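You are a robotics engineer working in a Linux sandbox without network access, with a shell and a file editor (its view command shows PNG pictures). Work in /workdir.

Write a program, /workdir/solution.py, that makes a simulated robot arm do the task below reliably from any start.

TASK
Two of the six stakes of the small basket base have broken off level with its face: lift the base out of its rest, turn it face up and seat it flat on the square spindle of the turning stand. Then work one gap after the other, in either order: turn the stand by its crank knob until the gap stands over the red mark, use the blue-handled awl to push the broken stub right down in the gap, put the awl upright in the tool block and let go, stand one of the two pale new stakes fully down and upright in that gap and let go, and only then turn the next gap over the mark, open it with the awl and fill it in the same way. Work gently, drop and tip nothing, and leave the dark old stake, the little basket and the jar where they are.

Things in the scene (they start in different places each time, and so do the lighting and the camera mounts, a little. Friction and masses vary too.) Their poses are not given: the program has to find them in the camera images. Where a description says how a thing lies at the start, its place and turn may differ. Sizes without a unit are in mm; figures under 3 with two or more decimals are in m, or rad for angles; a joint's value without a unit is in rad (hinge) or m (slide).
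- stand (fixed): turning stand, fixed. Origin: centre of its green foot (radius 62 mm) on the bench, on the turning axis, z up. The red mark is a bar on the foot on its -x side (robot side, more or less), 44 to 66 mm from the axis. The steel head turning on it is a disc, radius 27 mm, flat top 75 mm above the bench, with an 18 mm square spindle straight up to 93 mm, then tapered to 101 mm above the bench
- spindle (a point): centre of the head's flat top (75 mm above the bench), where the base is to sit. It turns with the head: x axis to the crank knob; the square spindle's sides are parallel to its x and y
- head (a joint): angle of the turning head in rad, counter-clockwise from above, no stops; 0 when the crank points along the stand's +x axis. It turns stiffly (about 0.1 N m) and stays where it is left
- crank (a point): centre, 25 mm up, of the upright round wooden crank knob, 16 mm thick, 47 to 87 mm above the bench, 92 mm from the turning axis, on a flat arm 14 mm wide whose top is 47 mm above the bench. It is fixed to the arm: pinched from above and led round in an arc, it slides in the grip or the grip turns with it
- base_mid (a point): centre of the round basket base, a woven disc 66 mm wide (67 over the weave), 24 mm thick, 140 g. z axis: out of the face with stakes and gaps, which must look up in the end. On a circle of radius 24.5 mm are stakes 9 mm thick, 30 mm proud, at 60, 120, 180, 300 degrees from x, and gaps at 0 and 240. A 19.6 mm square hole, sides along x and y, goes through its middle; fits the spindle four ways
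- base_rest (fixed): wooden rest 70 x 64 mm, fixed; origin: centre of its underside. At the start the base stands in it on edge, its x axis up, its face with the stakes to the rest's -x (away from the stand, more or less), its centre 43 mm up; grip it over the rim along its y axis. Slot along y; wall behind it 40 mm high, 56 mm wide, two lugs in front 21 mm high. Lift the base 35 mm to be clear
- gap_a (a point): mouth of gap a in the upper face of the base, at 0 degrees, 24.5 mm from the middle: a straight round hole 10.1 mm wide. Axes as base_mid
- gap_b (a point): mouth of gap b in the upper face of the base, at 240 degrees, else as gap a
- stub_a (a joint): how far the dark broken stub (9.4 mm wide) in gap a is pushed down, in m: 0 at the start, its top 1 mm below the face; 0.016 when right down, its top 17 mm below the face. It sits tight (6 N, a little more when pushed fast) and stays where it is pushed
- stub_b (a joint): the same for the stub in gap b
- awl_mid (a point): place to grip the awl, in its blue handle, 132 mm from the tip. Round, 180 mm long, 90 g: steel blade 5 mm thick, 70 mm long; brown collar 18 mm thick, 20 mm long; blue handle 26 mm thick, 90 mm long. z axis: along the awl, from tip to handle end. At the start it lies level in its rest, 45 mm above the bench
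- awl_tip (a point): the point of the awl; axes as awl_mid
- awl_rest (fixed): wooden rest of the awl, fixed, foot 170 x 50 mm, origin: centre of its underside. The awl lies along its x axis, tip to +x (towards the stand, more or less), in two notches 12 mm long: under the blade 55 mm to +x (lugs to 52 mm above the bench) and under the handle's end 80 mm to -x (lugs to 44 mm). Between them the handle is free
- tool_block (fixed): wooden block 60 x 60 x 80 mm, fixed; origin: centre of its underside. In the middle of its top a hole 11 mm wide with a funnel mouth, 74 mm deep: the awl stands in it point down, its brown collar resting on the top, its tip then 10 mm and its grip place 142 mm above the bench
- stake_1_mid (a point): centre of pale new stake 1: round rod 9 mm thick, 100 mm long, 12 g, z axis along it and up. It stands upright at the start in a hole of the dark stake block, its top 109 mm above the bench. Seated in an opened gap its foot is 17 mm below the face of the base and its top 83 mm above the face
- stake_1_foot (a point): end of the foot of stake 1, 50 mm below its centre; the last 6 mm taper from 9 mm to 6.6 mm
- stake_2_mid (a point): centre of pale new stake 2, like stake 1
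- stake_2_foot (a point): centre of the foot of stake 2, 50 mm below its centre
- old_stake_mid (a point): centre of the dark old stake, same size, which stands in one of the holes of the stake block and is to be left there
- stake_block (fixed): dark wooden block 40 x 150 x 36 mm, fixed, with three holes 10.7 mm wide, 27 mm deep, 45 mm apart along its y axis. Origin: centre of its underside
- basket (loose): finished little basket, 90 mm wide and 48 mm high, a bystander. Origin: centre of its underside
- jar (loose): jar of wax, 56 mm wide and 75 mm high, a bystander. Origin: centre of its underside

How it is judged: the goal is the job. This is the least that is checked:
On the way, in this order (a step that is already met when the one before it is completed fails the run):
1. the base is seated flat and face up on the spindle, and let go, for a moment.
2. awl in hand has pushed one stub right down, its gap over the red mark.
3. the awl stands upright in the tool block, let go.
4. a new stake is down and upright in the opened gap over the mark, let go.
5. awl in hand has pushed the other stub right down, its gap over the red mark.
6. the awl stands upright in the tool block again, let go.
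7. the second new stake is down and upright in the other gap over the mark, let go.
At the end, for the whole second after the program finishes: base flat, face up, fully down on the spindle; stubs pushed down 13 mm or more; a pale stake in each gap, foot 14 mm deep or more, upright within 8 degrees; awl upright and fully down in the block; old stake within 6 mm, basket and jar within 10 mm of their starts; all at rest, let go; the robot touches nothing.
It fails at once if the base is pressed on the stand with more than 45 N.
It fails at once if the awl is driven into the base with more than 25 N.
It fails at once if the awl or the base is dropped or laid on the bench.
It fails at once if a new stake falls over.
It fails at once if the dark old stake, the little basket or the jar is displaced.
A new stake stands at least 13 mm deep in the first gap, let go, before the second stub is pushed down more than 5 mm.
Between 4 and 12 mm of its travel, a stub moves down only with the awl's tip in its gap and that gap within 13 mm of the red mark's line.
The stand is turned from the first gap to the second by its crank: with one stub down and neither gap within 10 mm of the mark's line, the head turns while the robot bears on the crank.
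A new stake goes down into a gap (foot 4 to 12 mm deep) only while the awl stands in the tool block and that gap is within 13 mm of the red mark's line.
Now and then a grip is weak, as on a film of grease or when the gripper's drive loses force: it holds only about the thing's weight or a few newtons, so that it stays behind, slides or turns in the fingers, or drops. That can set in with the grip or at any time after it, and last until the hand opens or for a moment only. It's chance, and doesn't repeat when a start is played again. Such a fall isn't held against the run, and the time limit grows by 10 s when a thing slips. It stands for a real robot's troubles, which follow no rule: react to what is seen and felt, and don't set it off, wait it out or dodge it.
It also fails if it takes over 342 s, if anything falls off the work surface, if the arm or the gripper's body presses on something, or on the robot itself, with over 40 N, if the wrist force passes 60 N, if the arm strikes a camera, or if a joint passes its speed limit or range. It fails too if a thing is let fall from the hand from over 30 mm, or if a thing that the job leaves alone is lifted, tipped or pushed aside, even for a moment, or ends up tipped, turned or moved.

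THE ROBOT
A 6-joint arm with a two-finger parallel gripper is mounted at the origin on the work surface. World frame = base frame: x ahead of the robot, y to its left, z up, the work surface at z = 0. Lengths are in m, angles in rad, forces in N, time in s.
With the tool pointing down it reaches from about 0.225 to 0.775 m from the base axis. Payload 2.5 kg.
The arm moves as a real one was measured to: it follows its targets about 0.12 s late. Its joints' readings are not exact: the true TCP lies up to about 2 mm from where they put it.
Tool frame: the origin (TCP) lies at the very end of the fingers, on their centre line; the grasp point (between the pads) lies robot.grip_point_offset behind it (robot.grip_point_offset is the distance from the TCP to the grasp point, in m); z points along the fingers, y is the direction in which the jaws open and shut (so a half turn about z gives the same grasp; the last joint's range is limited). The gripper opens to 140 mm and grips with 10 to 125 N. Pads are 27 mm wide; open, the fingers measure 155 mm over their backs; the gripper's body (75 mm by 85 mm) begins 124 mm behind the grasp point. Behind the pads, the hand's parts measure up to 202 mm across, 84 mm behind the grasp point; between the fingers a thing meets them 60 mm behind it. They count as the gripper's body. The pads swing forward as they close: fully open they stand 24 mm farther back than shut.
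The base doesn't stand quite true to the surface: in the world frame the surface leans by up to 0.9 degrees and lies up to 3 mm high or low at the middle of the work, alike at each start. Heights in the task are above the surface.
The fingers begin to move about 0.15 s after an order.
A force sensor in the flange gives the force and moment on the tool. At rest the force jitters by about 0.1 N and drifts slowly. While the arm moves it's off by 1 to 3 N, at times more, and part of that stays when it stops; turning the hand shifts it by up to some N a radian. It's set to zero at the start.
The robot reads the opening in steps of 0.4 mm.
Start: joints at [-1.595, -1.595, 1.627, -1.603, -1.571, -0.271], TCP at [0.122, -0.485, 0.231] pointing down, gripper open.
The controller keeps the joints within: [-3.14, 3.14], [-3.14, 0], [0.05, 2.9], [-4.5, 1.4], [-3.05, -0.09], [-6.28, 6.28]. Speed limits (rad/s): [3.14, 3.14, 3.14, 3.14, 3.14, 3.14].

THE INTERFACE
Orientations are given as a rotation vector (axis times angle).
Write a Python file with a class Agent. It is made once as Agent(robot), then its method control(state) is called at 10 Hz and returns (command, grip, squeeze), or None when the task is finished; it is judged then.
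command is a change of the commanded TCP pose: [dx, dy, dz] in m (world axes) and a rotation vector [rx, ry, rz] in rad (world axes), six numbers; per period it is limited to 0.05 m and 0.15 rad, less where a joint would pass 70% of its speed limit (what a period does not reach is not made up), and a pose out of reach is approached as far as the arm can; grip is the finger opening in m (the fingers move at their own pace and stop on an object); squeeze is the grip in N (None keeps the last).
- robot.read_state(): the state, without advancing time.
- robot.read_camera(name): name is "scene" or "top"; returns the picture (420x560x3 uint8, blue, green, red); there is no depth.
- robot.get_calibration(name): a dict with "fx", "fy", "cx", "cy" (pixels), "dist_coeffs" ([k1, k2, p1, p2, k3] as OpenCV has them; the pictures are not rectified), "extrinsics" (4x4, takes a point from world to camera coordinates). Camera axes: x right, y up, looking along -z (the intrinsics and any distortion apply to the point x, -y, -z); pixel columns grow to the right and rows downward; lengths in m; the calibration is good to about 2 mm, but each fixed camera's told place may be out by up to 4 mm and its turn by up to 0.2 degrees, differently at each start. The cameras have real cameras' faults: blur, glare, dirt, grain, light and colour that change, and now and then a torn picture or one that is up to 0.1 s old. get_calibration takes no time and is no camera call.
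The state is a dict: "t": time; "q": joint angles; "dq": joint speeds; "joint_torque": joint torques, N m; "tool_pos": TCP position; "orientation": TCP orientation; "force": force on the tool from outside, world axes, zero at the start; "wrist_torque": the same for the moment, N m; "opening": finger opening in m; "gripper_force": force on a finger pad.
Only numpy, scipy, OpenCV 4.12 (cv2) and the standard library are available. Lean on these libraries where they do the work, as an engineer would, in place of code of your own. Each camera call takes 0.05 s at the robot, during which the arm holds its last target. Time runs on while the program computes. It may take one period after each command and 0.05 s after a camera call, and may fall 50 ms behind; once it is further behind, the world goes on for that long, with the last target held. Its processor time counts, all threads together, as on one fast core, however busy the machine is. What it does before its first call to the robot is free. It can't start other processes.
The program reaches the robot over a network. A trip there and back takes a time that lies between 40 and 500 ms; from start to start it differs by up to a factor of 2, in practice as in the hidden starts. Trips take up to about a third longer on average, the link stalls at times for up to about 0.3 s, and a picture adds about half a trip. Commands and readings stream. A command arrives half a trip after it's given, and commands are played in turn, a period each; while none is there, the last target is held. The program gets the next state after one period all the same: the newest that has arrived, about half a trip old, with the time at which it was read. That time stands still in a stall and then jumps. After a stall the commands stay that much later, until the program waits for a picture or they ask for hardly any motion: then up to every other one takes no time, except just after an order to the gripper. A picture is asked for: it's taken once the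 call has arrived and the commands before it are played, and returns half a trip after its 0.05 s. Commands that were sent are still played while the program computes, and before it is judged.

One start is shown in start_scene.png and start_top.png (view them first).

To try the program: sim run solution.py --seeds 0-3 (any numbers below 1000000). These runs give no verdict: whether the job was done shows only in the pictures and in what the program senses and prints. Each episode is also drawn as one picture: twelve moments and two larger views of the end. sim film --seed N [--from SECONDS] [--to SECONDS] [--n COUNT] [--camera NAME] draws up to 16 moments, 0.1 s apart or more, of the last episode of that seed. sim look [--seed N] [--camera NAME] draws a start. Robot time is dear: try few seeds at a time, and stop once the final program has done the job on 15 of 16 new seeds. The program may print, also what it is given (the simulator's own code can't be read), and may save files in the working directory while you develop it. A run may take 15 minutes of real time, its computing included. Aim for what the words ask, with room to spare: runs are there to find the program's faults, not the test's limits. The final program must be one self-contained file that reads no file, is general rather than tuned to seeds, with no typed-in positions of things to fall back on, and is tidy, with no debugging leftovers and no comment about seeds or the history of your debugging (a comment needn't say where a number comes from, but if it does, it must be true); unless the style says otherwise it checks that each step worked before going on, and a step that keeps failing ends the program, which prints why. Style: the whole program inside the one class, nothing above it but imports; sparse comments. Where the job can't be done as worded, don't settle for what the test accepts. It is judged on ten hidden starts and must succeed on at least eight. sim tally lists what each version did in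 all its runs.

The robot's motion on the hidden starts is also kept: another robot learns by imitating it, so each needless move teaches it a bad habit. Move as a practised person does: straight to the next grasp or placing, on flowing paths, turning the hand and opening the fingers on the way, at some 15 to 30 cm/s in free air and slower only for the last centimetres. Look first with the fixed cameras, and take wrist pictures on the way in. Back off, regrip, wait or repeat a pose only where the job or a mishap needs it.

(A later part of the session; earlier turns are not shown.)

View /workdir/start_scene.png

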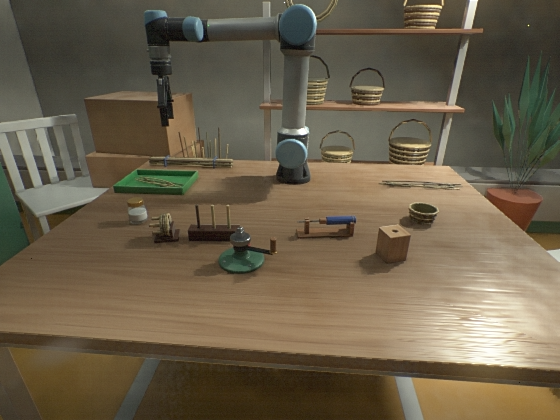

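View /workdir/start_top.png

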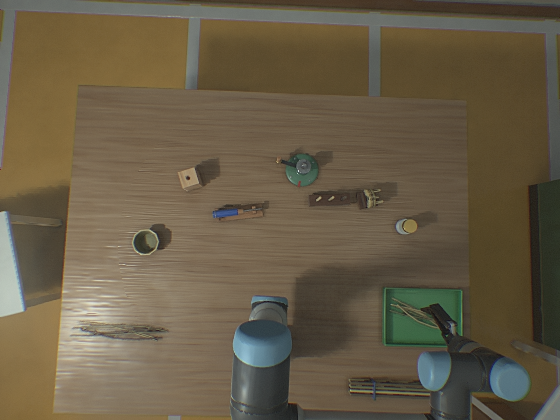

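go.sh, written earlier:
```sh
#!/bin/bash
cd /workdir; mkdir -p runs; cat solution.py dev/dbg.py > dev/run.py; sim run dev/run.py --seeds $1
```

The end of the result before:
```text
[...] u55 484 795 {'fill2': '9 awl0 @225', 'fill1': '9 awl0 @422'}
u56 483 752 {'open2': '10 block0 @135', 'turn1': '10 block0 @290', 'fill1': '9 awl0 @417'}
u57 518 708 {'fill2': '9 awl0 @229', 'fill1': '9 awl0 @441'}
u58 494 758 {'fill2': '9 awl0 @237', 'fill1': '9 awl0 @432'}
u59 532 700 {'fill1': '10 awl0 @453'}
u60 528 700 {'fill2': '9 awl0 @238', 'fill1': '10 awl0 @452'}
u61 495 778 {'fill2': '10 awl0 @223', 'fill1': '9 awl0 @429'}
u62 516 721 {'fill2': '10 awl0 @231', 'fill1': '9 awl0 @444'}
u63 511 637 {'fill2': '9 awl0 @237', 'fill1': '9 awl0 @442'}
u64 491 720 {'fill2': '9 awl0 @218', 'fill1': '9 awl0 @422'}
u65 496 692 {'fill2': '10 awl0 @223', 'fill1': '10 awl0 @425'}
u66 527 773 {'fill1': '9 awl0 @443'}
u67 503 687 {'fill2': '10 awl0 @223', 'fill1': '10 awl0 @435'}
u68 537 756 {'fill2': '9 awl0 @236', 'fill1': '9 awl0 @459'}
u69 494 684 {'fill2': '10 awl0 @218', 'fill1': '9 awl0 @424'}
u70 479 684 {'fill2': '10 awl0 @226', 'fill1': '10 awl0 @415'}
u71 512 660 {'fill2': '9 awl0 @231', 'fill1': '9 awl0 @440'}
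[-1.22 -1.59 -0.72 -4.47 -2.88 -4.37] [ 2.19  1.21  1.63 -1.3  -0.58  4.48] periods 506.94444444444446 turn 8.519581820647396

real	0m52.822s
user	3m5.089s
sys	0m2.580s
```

```bash
cd /workdir && export OMP_NUM_THREADS=1; python - <<'E'
s=open('solution.py').read()
s=s.replace('''                return np.r_[axis + self.polar(self.CRANK_RADIUS, self.crank + a, 80), self.crank + a, 0]''','''                """The pads sit inward on the knob, so that they sweep no wider than it does."""
                return np.r_[axis + self.polar(self.CRANK_RADIUS - 5.5, self.crank + a, 80), self.crank + a, 0]''')
open('solution.py','w').write(s)
s=open('dev/dry.py').read()
s=s.replace("def felt(s): return s.goal.copy()","def felt(s): return s.goal.copy() if hasattr(s,'gt') else super().felt()")
s=s.replace("S=max(S,stretch);","S=max(S,(stretch,n,a.held or '',a.goal.round(1).tolist()));").replace("S=0;","S=(0,);").replace("S>790","S[0]>790").replace("'%.0f'%S,","S if S[0]>790 else '',").replace("v[0]<10","v[0]<8.5")
open('dev/dry.py','w').write(s)
E
python dev/dry.py; python - <<'E'
import pickle,numpy as np
G=pickle.load(open('dev/surveys.pkl','rb'))
np.set_printoptions(precision=0,suppress=True)
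for k in ('stand','block','rack','rest','awl_rest','jar','basket'):
    P=np.array([v['things'][k][:2,3] for v in G.values()]); print(k,P.min(0),P.max(0),np.sort(P[:,1])[:3])
E
python dev/hard.py u49
```

```text
s11 483 (np.float64(803.0338124920899), 19, '', [504.4, -439.7, 111.4, 1.9, -0.7]) {}
t21 469 (np.float64(799.2110050643971), 22, '', [564.6, -347.0, 104.2, 1.8, -0.8]) {}
t27 488 (np.float64(793.1478218320485), 21, '', [552.2, -381.4, 104.5, 1.7, -0.8]) {}
t31 471  {'turn1': '8 block0 @287'}
u42 509 (np.float64(790.3066696879537), 19, '', [510.4, -452.7, 112.4, 1.5, -0.8]) {}
u50 504 (np.float64(792.5089408276449), 22, '', [587.4, -369.4, 111.3, 1.7, -0.7]) {}
u53 471 (np.float64(806.104415440637), 21, '', [576.6, -421.3, 111.8, 1.6, -0.7]) {}
u55 472 (np.float64(793.9047839633866), 19, '', [503.1, -405.9, 104.9, 1.8, -0.8]) {}
[-1.59 -1.89  0.34 -3.84 -2.88 -4.21] [ 0.88 -0.47  2.55 -0.68 -0.58  3.18] periods 495.68055555555554 turn 8.628703540166818
stand [ 466. -144.] [696. 140.] [-144. -103. -102.]
block [517.  89.] [712. 361.] [ 89.  98. 118.]
rack [ 516. -367.] [ 695. -101.] [-367. -362. -353.]
rest [ 372. -390.] [ 601. -150.] [-390. -387. -378.]
awl_rest [363. 120.] [576. 369.] [120. 129. 132.]
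jar [ 346. -564.] [ 452. -453.] [-564. -558. -555.]
basket [301. -60.] [666. 540.] [-60. 432. 441.]
```

```bash
cd /workdir && export OMP_NUM_THREADS=1; python - <<'E'
import pickle,glob,sys
sys.path.insert(0,'dev')
from off import *
a=Agent(Fake(pickle.load(open(glob.glob('data/u49*')[0],'rb'))))
mb=a.match_both; N=[]
def m(f,p,mv):
    r=mb(f,p,mv)
    if p[0][0]=='weave': print(np.vstack([v[:-1] for _,v in p]).mean(0)+r[1],r[0])
    return r
a.match_both=m; a.survey()
E
```

View /workdir/pics/a.png

```text
[ 527.4 -360.    40. ] 0.23864395916461945
[666. -63.  40.] 0.4275906980037689
[640.8  -0.   40. ] 0.276945561170578
[351. 510.  40.] 0.1798836588859558
[666. -60.  40.] 0.41809797286987305
[661.8 -48.   40. ] 0.3934054374694824
[ 521.4 -360.    40. ] 0.2482495903968811
[354. 507.  40.] 0.1925828903913498
```

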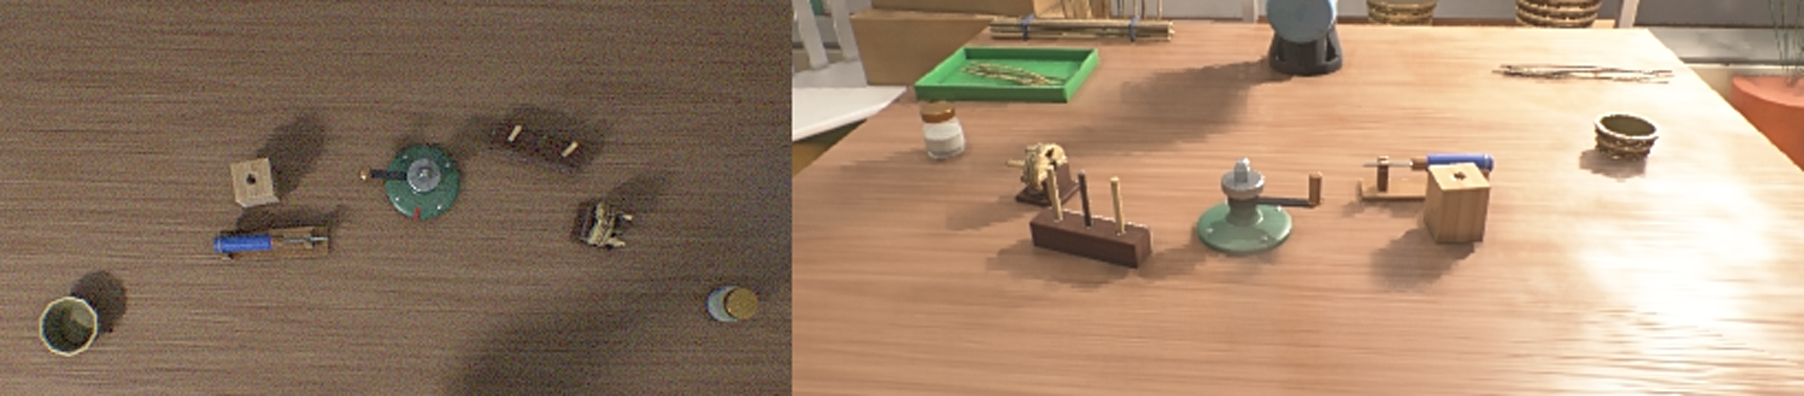

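```bash
cd /workdir && export OMP_NUM_THREADS=1; python - <<'E'
s=open('solution.py').read()
old=s[s.index('            free["top"] = free["top"] *'):s.index('\n        axis, circle')]
new='''            for n in self.cams if name == "stand" else ["top"]:
                free[n] = free[n] * (1 - self.mask(self.cams[n], models[name](places[name]), (0, 0, 560, 420), 2))[..., None]
'''
s=s.replace(old,new)
s=s.replace("np.r_[70 * back, 0, 0], 20 * back, opening)","np.r_[70 * back, 0, 0], 10 * back, opening)").replace("> 812:","> 814:")
open('solution.py','w').write(s)
E
python dev/stat.py | cut -c1-260; python dev/dry.py
```

```text
u49 4.5s 0.80/0.15 0.62/0.40 0.25/0.19 0.58/0.27 0.48/0.35 0.46/0.28 0.56/0.28 [0.92 0.93 0.94 0.87 0.96] ['basket'][('basket', [(0.25, 0.2), (0.19, 0.9), (0.15, 0.65), (0.15, 0.13)]), ('rack', [(0.48, 0.88), (0.35, 0.28), (0.34, 0.29)])]
['stand', 'awl_rest', 'basket', 'jar', 'rack', 'rest', 'block'] margin mean [0.53 0.24 0.33 0.3  0.22 0.29 0.33] 10% [0.31 0.19 0.15 0.23 0.12 0.15 0.15] min [0.18 0.14 0.06 0.11 0.   0.08 0.  ]
s11 482 (np.float64(795.3840710057985), 19, '', [502.6, -434.0, 103.8, 1.9, -0.7]) {}
t21 468 (np.float64(794.3256499358424), 21, '', [558.8, -345.9, 110.0, 1.8, -0.8]) {}
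t31 471  {'turn1': '8 block0 @287'}
u53 471 (np.float64(801.7763373659628), 21, '', [572.1, -418.9, 115.8, 1.6, -0.7]) {}
[-1.59 -1.89  0.4  -3.84 -2.88 -4.21] [ 0.88 -0.51  2.55 -0.68 -0.58  3.18] periods 495.125 turn 8.628296887689617
```

```bash
cd /workdir && export OMP_NUM_THREADS=1; cp dev/surveys.pkl dev/gt0.pkl; python - <<'E'
s=open('solution.py').read()
s=s.replace('''        self.survey()
        mishaps = []
''','''        for tries_left in (2, 1, 0):
            unclear = self.survey()
            if not unclear:
                break
            if not tries_left:
                raise self.Failure(f"the {unclear} cannot be made out in the pictures")
        mishaps = []
''')
s=s.replace('''            if quality < 0.4:
                raise self.Failure(f"the {name} cannot be made out in the pictures")
''','''            if quality < 0.6:
                return name
''')
s=s.replace('"""Finds every thing in both cameras and brings the cameras into agreement."""','"""Finds every thing in both cameras and brings the cameras into agreement; returns a thing it cannot find."""')
s=s.replace("< -0.2:","< -0.35:")
open('solution.py','w').write(s)
E
python dev/hold.py 217 84764 78969 82979 2>&1 | tail -50; python dev/ly.py 65137 53.1 stake_1 | head -4;  python dev/ly.py 84968 14.3 base | grep -v second| head -3; python dev/ly.py 85379 14.1 base | grep -v second| head -3
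```

```text
217 40.6 None base [500.   73.5  87. ] -> [499.5  73.2  87.7] [(array([-1. ,  0.3,  0.7, -0.2,  0.4, -0. ]), np.float64(0.9031686904672275))]
217 40.6 None awl [675.7 198.6  10. ] -> [675.7 198.6  10. ] [(array([-2.7, -0.1,  0.3, -0.1,  1.5,  0. ]), np.float64(0.9342741689883999))]
217 58.0 None base [500.6  72.1  87. ] -> [500.9  72.4  87.1] [(array([ 0.4, -0.5,  0.1, -0.1, -0.2, -0.2]), np.float64(0.9006599020856146))]
217 58.0 None awl [675.7 198.6  10. ] -> [675.7 198.6  10. ] [(array([-0.5, -1.4,  0.6, -0.9,  1.1, -1.6]), np.float64(0.729574919813843))]
217 61.1 awl base [500.6  72.5  87. ] -> [502.   71.2  88. ] [(array([ 1.5, -1.8,  1. , -0.5, -0.4, -1.4]), np.float64(0.9322098750069491))]
217 61.1 awl awl None -> None []
217 75.7 None base [500.6  72.5  87. ] -> [500.5  72.2  87.5] [(array([ 0. , -0.8,  0.5,  0.1, -0.3, -1. ]), np.float64(0.9159526707547403))]
217 75.7 None awl [675.7 198.6  10. ] -> [675.7 198.6  10. ] [(array([-0.4, -0. ,  0.5, -0.2,  0.6,  1. ]), np.float64(0.9386218849681027))]
84764 6.6 None base [ 475.6 -180.9   43. ] -> [ 476.  -180.4   42.2] [(array([ 0.4,  0.5, -0.8,  0.1,  2.9, -0.7]), np.float64(0.8934886551183572))]
84764 6.6 None awl [486.1 251.   45. ] -> [488.3 250.2  46.5] [(array([ 1.6, -1. ,  2.3,  0.9, -1.1,  0.5]), np.float64(0.93367716294137))]
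84764 24.3 None base [600.4  76.9  87. ] -> [599.9  78.   87.5] [(array([-0.5,  1.1,  0.5,  0.2,  0.4, -0.3]), np.float64(0.9357588942763979))]
84764 24.3 None awl [486.1 251.   45. ] -> [489.5 250.2  47.7] [(array([ 1.2, -1.5,  1.3, -0.9, -0.8,  1.8]), np.float64(0.796730958979972))]
84764 27.8 awl base [600.1  77.8  87. ] -> [599.2  77.2  87.6] [(array([-1.2,  0.2,  0.6, -0.3,  0.8, -0.4]), np.float64(0.9489597848280438))]
84764 27.8 awl awl None -> None []
84764 41.9 None base [600.1  77.8  87. ] -> [599.7  77.8  87.7] [(array([-0.7,  0.9,  0.7,  0.1,  0.6, -0.3]), np.float64(0.9395128369678076))]
84764 41.9 None awl [641.1 244.2  10. ] -> [641.1 244.2  10. ] [(array([ 0.4,  0.2,  0.1,  0.2,  0.3, -0.6]), np.float64(0.9233392449979135))]
84764 59.7 None base [600.   76.3  87. ] -> [599.   75.1  87.5] [(array([-1.4, -1.9,  0.5, -0.6,  0.5,  0.1]), np.float64(0.9279748073697579))]
84764 59.7 None awl [641.1 244.2  10. ] -> [641.1 244.2  10. ] [(array([-5.7, -1.3, -0.1, -1.2,  2.8,  1.3]), np.float64(0.8409974010142033))]
84764 62.7 awl base [600.   76.2  87. ] -> [599.   75.1  87.7] [(array([-1.4, -1.9,  0.7, -0.8,  0.5,  0.3]), np.float64(0.9304513335361316))]
84764 62.7 awl awl None -> None []
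84764 77.5 None base [600.   76.2  87. ] -> [599.9  76.3  88.2] [(array([-0.4, -0.7,  1.2,  0. ,  0.5, -0.1]), np.float64(0.9121980222372787))]
84764 77.5 None awl [641.1 244.2  10. ] -> [641.1 244.2  10. ] [(array([ 0.6,  0.2,  0.2,  0.1, -0. , -0.5]), np.float64(0.9224214216062254))]
78969 7.1 None base [ 577.2 -303.5   43. ] -> [ 577.5 -303.1   42.9] [(array([-3.4,  1.7, -0.1,  1.5,  1. , -0.5]), np.float64(0.928604067889281))]
78969 7.1 None awl [568.1 145.1  45. ] -> [568.1 144.9  45.5] [(array([ 0.3, -0.2,  1. ,  0.3, -1.1, -0.2]), np.float64(0.9462792270392156))]
78969 31.4 None base [696.   -5.9  87. ] -> [694.3  -5.5  86.7] [(array([-1.8,  0.5, -0.3, -0.1,  0.6, -0.9]), np.float64(0.8907291754691864))]
78969 31.4 None awl [568.1 145.1  45. ] -> [568.7 144.7  44.9] [(array([-0.4, -0.3,  0.4,  0.3, -0.4,  0.8]), np.float64(0.6817151495945133))]
78969 36.5 awl base [695.6  -5.5  87. ] -> [694.2  -5.6  86.5] [(array([-1.9,  0.3, -0.5, -0.2,  0.5, -0.9]), np.float64(0.8810914206156679))]
78969 36.5 awl awl None -> [568.  152.5  44.7] [(array([-1.2, -4.5, -1. , -0.5,  0.5,  0.3]), np.float64(0.622624042966647))]
78969 51.9 None base [695.6  -5.5  87. ] -> [694.2  -5.3  86.7] [(array([-1.9,  0.6, -0.3, -0. ,  0.6, -1. ]), np.float64(0.880036741474064))]
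78969 51.9 None awl [676.  244.3  10. ] -> [575.5 159.8  50.3] [(array([ 4.2, -4. , -6.1, -8.8,  1. ,  1.5]), np.float64(0.5445983217957175))]
78969 69.6 None base [696.   -6.8  87. ] -> [696.2  -4.7  87.4] [(array([ 0.1,  1.2,  0.4,  1.3,  0.3, -0.8]), np.float64(0.9246361422177245))]
78969 69.6 None awl [676.  244.3  10. ] -> [564.4 152.1  45.4] [(array([-2.9, -5. , -1.2, -1.2,  0.7, -1.2]), np.float64(0.5045542708569558))]
78969 73.2 awl base [695.6  -5.7  87. ] -> [694.5  -5.9  86.7] [(array([-1.6,  0. , -0.3,  0.3,  0.2, -0.5]), np.float64(0.909529952774722))]
78969 73.2 awl awl None -> [568.3 147.   45.3] [(array([-0.8, -4. , -0.8, -0.9, -0.1,  0.5]), np.float64(0.6298390929289899))]
78969 88.7 None base [695.6  -5.7  87. ] -> [694.5  -6.1  86.8] [(array([-1.5, -0.2, -0.2,  0.2, -0.1, -0.5]), np.float64(0.9049396912813532))]
78969 88.7 None awl [676.  244.3  10. ] -> [575.3 158.   49.9] [(array([ 3.7, -5.7, -6.2, -8.6,  0.5,  1.7]), np.float64(0.5511985001876423))]
82979 6.3 None base [ 594.3 -349.2   43. ] -> [ 593.7 -348.7   43.3] [(array([-0.6,  0.5,  0.3,  0.6,  0.4, -0.4]), np.float64(0.8969749772121844))]
82979 6.3 None awl [552.8  87.   45. ] -> [554.   87.7  45.9] [(array([ 1.1,  0.7,  0.5, -0.7, -1.6,  0.1]), np.float64(0.9382190845017013))]
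82979 23.8 None base [686.7 -94.4  87. ] -> [686.3 -93.6  88. ] [(array([-0.4,  0.8,  1. , -0.3,  0. ,  0.6]), np.float64(0.9135933680646814))]
82979 23.8 None awl [552.8  87.   45. ] -> [552.   87.6  45. ] [(array([ 0.3,  0.3,  0.9,  0.6, -0.5, -0.8]), np.float64(0.7979406715072529))]
82979 27.6 awl base [686.2 -93.8  87. ] -> [683.1 -93.8  85.9] [(array([-3.6,  0.6, -1.1, -0.7, -0.3,  0.9]), np.float64(0.9163831720001179))]
82979 27.6 awl awl None -> None []
82979 41.4 None base [686.2 -93.8  87. ] -> [686.1 -93.2  87.8] [(array([-0.6,  1.3,  0.8,  0.1,  0.4,  0.4]), np.float64(0.9140772781321723))]
82979 41.4 None awl [706.  117.8  10. ] -> [706.  117.8  10. ] [(array([-1.3, -1.5, -0.2, -0.8, -0.1,  0.7]), np.float64(0.9539775769041294))]
82979 58.9 None base [686.1 -95.3  87. ] -> [685.6 -96.2  87.9] [(array([-1.1, -1.7,  0.9, -1.2, -0.7,  1.2]), np.float64(0.9177768301501069))]
82979 58.9 None awl [706.  117.8  10. ] -> [706.  117.8  10. ] [(array([-0.8, -6.7, -0.5, -4.1, -1.7,  0.1]), np.float64(0.8762471071212303))]
82979 62.2 awl base [685.7 -94.5  87. ] -> [684.5 -94.4  87.6] [(array([-2.2,  0. ,  0.6, -0.2, -0.3,  0.1]), np.float64(0.9190645550739487))]
82979 62.2 awl awl None -> None []
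82979 76.4 None base [685.7 -94.5  87. ] -> [684.7 -93.7  88.5] [(array([-2. ,  0.7,  1.5,  0.5,  0.6, -0.1]), np.float64(0.9141480154688905))]
82979 76.4 None awl [706.  117.8  10. ] -> [706.  117.8  10. ] [(array([-1.3, -1.2, -0.1, -0.8,  0. ,  1.2]), np.float64(0.9537536711002244))]
second [0.4324427843093872]
lying [0.72] [477.   -84.     2.23]
loose [ 0.71  0.21  0.04 -0.04 -0.1  -0.34] 0.929525792101842
loose [-0.01  0.11  0.02  0.02 -0.05 -0.03] 0.9277440250673121
lying [0.42, 0.39, 0.35, 0.35, 0.35, 0.37, 0.35, 0.37] [ 587.4  -129.      1.62]
loose [ 1.44  0.51  0.17  0.49 -0.01  0.11] 0.8504669221335251
loose [ 0.14  0.15  0.09  0.12 -0.02  0.  ] 0.8523153863996117
lying [0.69, 0.55, 0.5, 0.49, 0.51, 0.52, 0.5, 0.51] [ 514.8  -114.      1.27]
loose [ 0.52 -0.87  0.3   0.18  0.56  0.96] 0.8570051094349149
loose [-0.01  0.06  0.21  0.06  0.14 -0.03] 0.8586021851768446
```

```bash
cd /workdir && sed -i 's/return moved(x) if quality > 0.5 else None/return moved(x) if quality > 0.72 else None/' solution.py; for s in 52 49 67; do ./go.sh $s; done 2>&1 | grep -v "offset\|votes"
```

```text
seed 52: ran (92.82 s, 5.24 s of it while the program computed)
  peaks (forces smoothed over 0.04 s; joint_speed as a share of its limit): {'wrist_N': 9.94, 'joint_speed': 0.52}
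  printed:
    0.0 rivals jar [(0.49, 0.77), (0.34, -0.04)]
    7.7 hand [0. 6. 0.] [ 1.39  1.95 -0.24] 0.93
    12.1 inspect base [-1.01 -0.    3.61] 1.2 0.94 foot [-0.19 -1.76 -3.33] 1.2
    /workdir/runs/r_85167.pkl
    16.3 base seated 88.17 True
    16.6 turn 79.91
    22.3 crank gave 1.63 -0.66 [-0.71  1.07  0.  ]
    25.3 base [-0.6  -0.21] [0.39 0.57] 0.91 -0.39
    28.7 inspect awl [ 0.47 -2.09 -1.4 ] -0.05 0.95 foot [-2.09 -0.76  1.33] 1.2
    31.4 stub touched 97.57
    34.9 stub down 80.8
    39.8 awl stood 10.65 True
    43.4 standing awl 0.83
    43.4 base [-0.51 -0.36] [-0.05 -0.02] 0.91 -0.34
    46.2 inspect stake_1 [ 0.31  0.   -1.21] -0.34 0.97 foot [ 0.   -0.22  1.21] 1.2
    51.5 stake 0 0 80.5 True
    51.9 turn 119.66
    57.6 crank gave -1.89 -1.85 [-1.24 -1.2   0.  ]
    61.3 standing stake_1 0.23
    61.3 base [-0.48 -0.58] [-0.22  0.01] 0.93 0.22
    Mishap: the grip is weak
    65.7 inspect awl [ 1.01 -0.46 -0.3 ] 0.08 0.95 foot [-0.46  0.67  0.93] 1.2
    68.3 stub touched 97.98
    71.8 stub down 81.12
    76.8 awl stood 10.9 True
    80.8 standing stake_1 0.27
    80.8 standing awl 0.82
    80.8 base [ 0.13 -0.72] [0.38 0.5 ] 0.91 -0.16
    Mishap: the grip is weak
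    85.5 inspect stake_2 [ 0.21  0.   -2.09] -0.76 0.95 foot [ 0.   -0.98  2.1 ] 4
    89.4 stake 0 0 83.7 True
    90.8 standing stake_1 0.27
    90.8 standing stake_2 0.24
    90.8 standing awl 0.83
seed 52 drawn, picture: /workdir/pics/film_95_52.png
1 run
seed 49: ran (87.43 s, 5.52 s of it while the program computed)
  peaks (forces smoothed over 0.04 s; joint_speed as a share of its limit): {'wrist_N': 11.78, 'joint_speed': 0.53}
  printed:
    8.0 hand [0. 1. 0.] [-0.34 -0.43  0.47] 0.95
    12.8 inspect base [-1.39 -0.01 -0.36] -0.32 0.85 foot [-0.75  0.96 -0.71] 1.2
    /workdir/runs/r_76728.pkl
    16.6 base seated 89.42 True
    17.0 turn 55.69
    22.0 crank gave 0.85 3.17 [-0.85  0.38  0.  ]
    25.0 base [0.2  1.25] [-0.64 -0.54] 0.93 0.64
    28.6 inspect awl [-0.1  -0.21  0.19] 0.07 0.95 foot [ 0.21  0.06 -0.06] 1.2
    31.0 stub touched 98.54
    34.6 stub down 81.71
    38.9 awl stood 11.23 True
    42.1 standing awl 0.83
    42.1 base [0.39 1.01] [0.28 0.08] 0.93 0.36
    45.4 inspect stake_1 [-0.53  0.   -0.58] 0.23 0.95 foot [-0.    0.18  0.58] 1.2
    50.0 stake 0 0 82.31 True
    50.4 turn 120.36
    56.1 crank gave -1.36 -1.27 [-0.77 -1.55  0.  ]
    59.4 standing stake_1 0.31
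    59.4 base [-0.6   0.59] [ 0.14 -0.29] 0.91 -0.14
    62.4 inspect awl [ 0.73  0.19 -0.51] -0.18 0.96 foot [ 0.19 -0.24  0.88] 1.2
    64.9 stub touched 98.34
    68.4 stub down 81.53
    72.8 awl stood 10.96 True
    76.2 standing stake_1 0.48
    76.2 standing awl 0.84
    76.2 base [-0.58  0.94] [-0.06  0.  ] 0.92 -0.08
    79.6 inspect stake_2 [ 0.67 -0.   -0.61] -0.26 0.95 foot [-0.    0.26  0.61] 1.2
    84.0 stake 0 0 82.28 True
    85.4 standing stake_1 0.61
    85.4 standing stake_2 0.77
    85.4 standing awl 0.82
seed 49 drawn, picture: /workdir/pics/film_96_49.png
1 run
seed 67: ran (98.63 s, 5.81 s of it while the program computed)
  peaks (forces smoothed over 0.04 s; joint_speed as a share of its limit): {'wrist_N': 28.58, 'joint_speed': 0.37}
  printed:
    0.0 rivals stand [(0.78, 0.81), (0.64, 0.64)]
    0.0 rivals rack [(0.42, 0.89), (0.35, 0.45), (0.31, -0.05), (0.28, 0.51)]
    8.0 hand [0. 0. 0.] [-0.67 -1.12  1.18] 0.95
    12.6 inspect base [-2.67 -0.    0.79] 1.06 0.97 foot [-0.37  1.34 -2.5 ] 1.2
    /workdir/runs/r_72659.pkl
    16.9 base seated 88.25 True
    17.2 turn 66.5
    22.4 crank gave 0.21 -0.15 [-0.82  0.72  0.  ]
    25.4 base [-0.14  0.48] [ 1.01 -0.11] 0.94 -1.01
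    29.1 inspect awl [1.64 0.29 0.83] 0.32 0.92 foot [-0.29 -1.31 -1.74] 1.2
    31.7 stub touched 97.99
    35.2 stub down 81.18
    40.0 awl stood 11.17 True
    43.9 standing awl 0.11
    43.9 base [-0.15  0.54] [-0.25  0.16] 0.9 -0.76
    47.5 inspect stake_1 [ 13.21   0.01 -22.3 ] -8.95 0.71 foot [-0.01  0.64 23.38] 4
    49.0 inspect stake_1 [-17.15   0.   -37.15] 26.23 0.25 foot [-0.   -4.99 44.95] 4
    51.1 inspect stake_1 [-5.46  0.   21.01] -15.54 0.8 foot [ -0.    18.13 -18.69] 4
    Mishap: the stake_1 keeps moving in the fingers
    53.9 inspect stake_1 [  1.22  -0.   -27.04] 13.32 0.55 foot [  0.   -12.5   27.79] 4
    55.5 inspect stake_1 [-12.81   0.    25.93] -7.49 0.76 foot [ -0.    21.68 -22.37] 4
    57.0 inspect stake_1 [ 4.04 -0.   36.42] -11.55 0.94 foot [  0.     9.29 -33.8 ] 4
    Mishap: the stake_1 keeps moving in the fingers
    59.4 inspect stake_1 [ 0.67 -0.    4.14] -0.6 0.94 foot [ 0.   -0.12 -4.04] 4
    61.5 stake 0 0 100.24 True
    62.8 stake 2.2 180 100.26 True
    64.1 stake 2.2 0 100.23 True
    65.4 stake 2.2 120 100.27 True
    66.9 stake 2.2 300 100.28 True
    68.3 stake 2.2 60 100.27 True
    69.7 stake 2.2 240 100.3 True
    71.1 stake 4.2 0 100.29 True
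    72.4 stake 4.2 36 100.28 True
    73.7 stake 4.2 72 100.23 True
    75.0 stake 4.2 108 100.18 True
    76.3 stake 4.2 144 100.16 True
    77.6 stake 4.2 180 100.24 True
    78.9 stake 4.2 216 100.28 True
    80.2 stake 4.2 252 100.28 True
    81.5 stake 4.2 288 100.28 True
    82.8 stake 4.2 324 100.3 True
    Mishap: the stake does not go down in the gap
    83.9 inspect stake_1 [ 12.36   0.01 -14.8 ] -7.65 0.79 foot [-0.01 -0.04 16.77] 4
    85.2 inspect stake_1 [ 20.98   0.   -24.53] -17.99 0.82 foot [-0.    5.55 29.58] 4
    94.9 inspect stake_1 [-16.32  -0.    16.21] 24.02 0.62 foot [ -0.     7.09 -14.12] 4
    Mishap: the stake_1 keeps moving in the fingers
    Stopped: fill_gap keeps failing: the stake_1 keeps moving in the fingers
seed 67 drawn, picture: /workdir/pics/film_97_67.png
1 run
```

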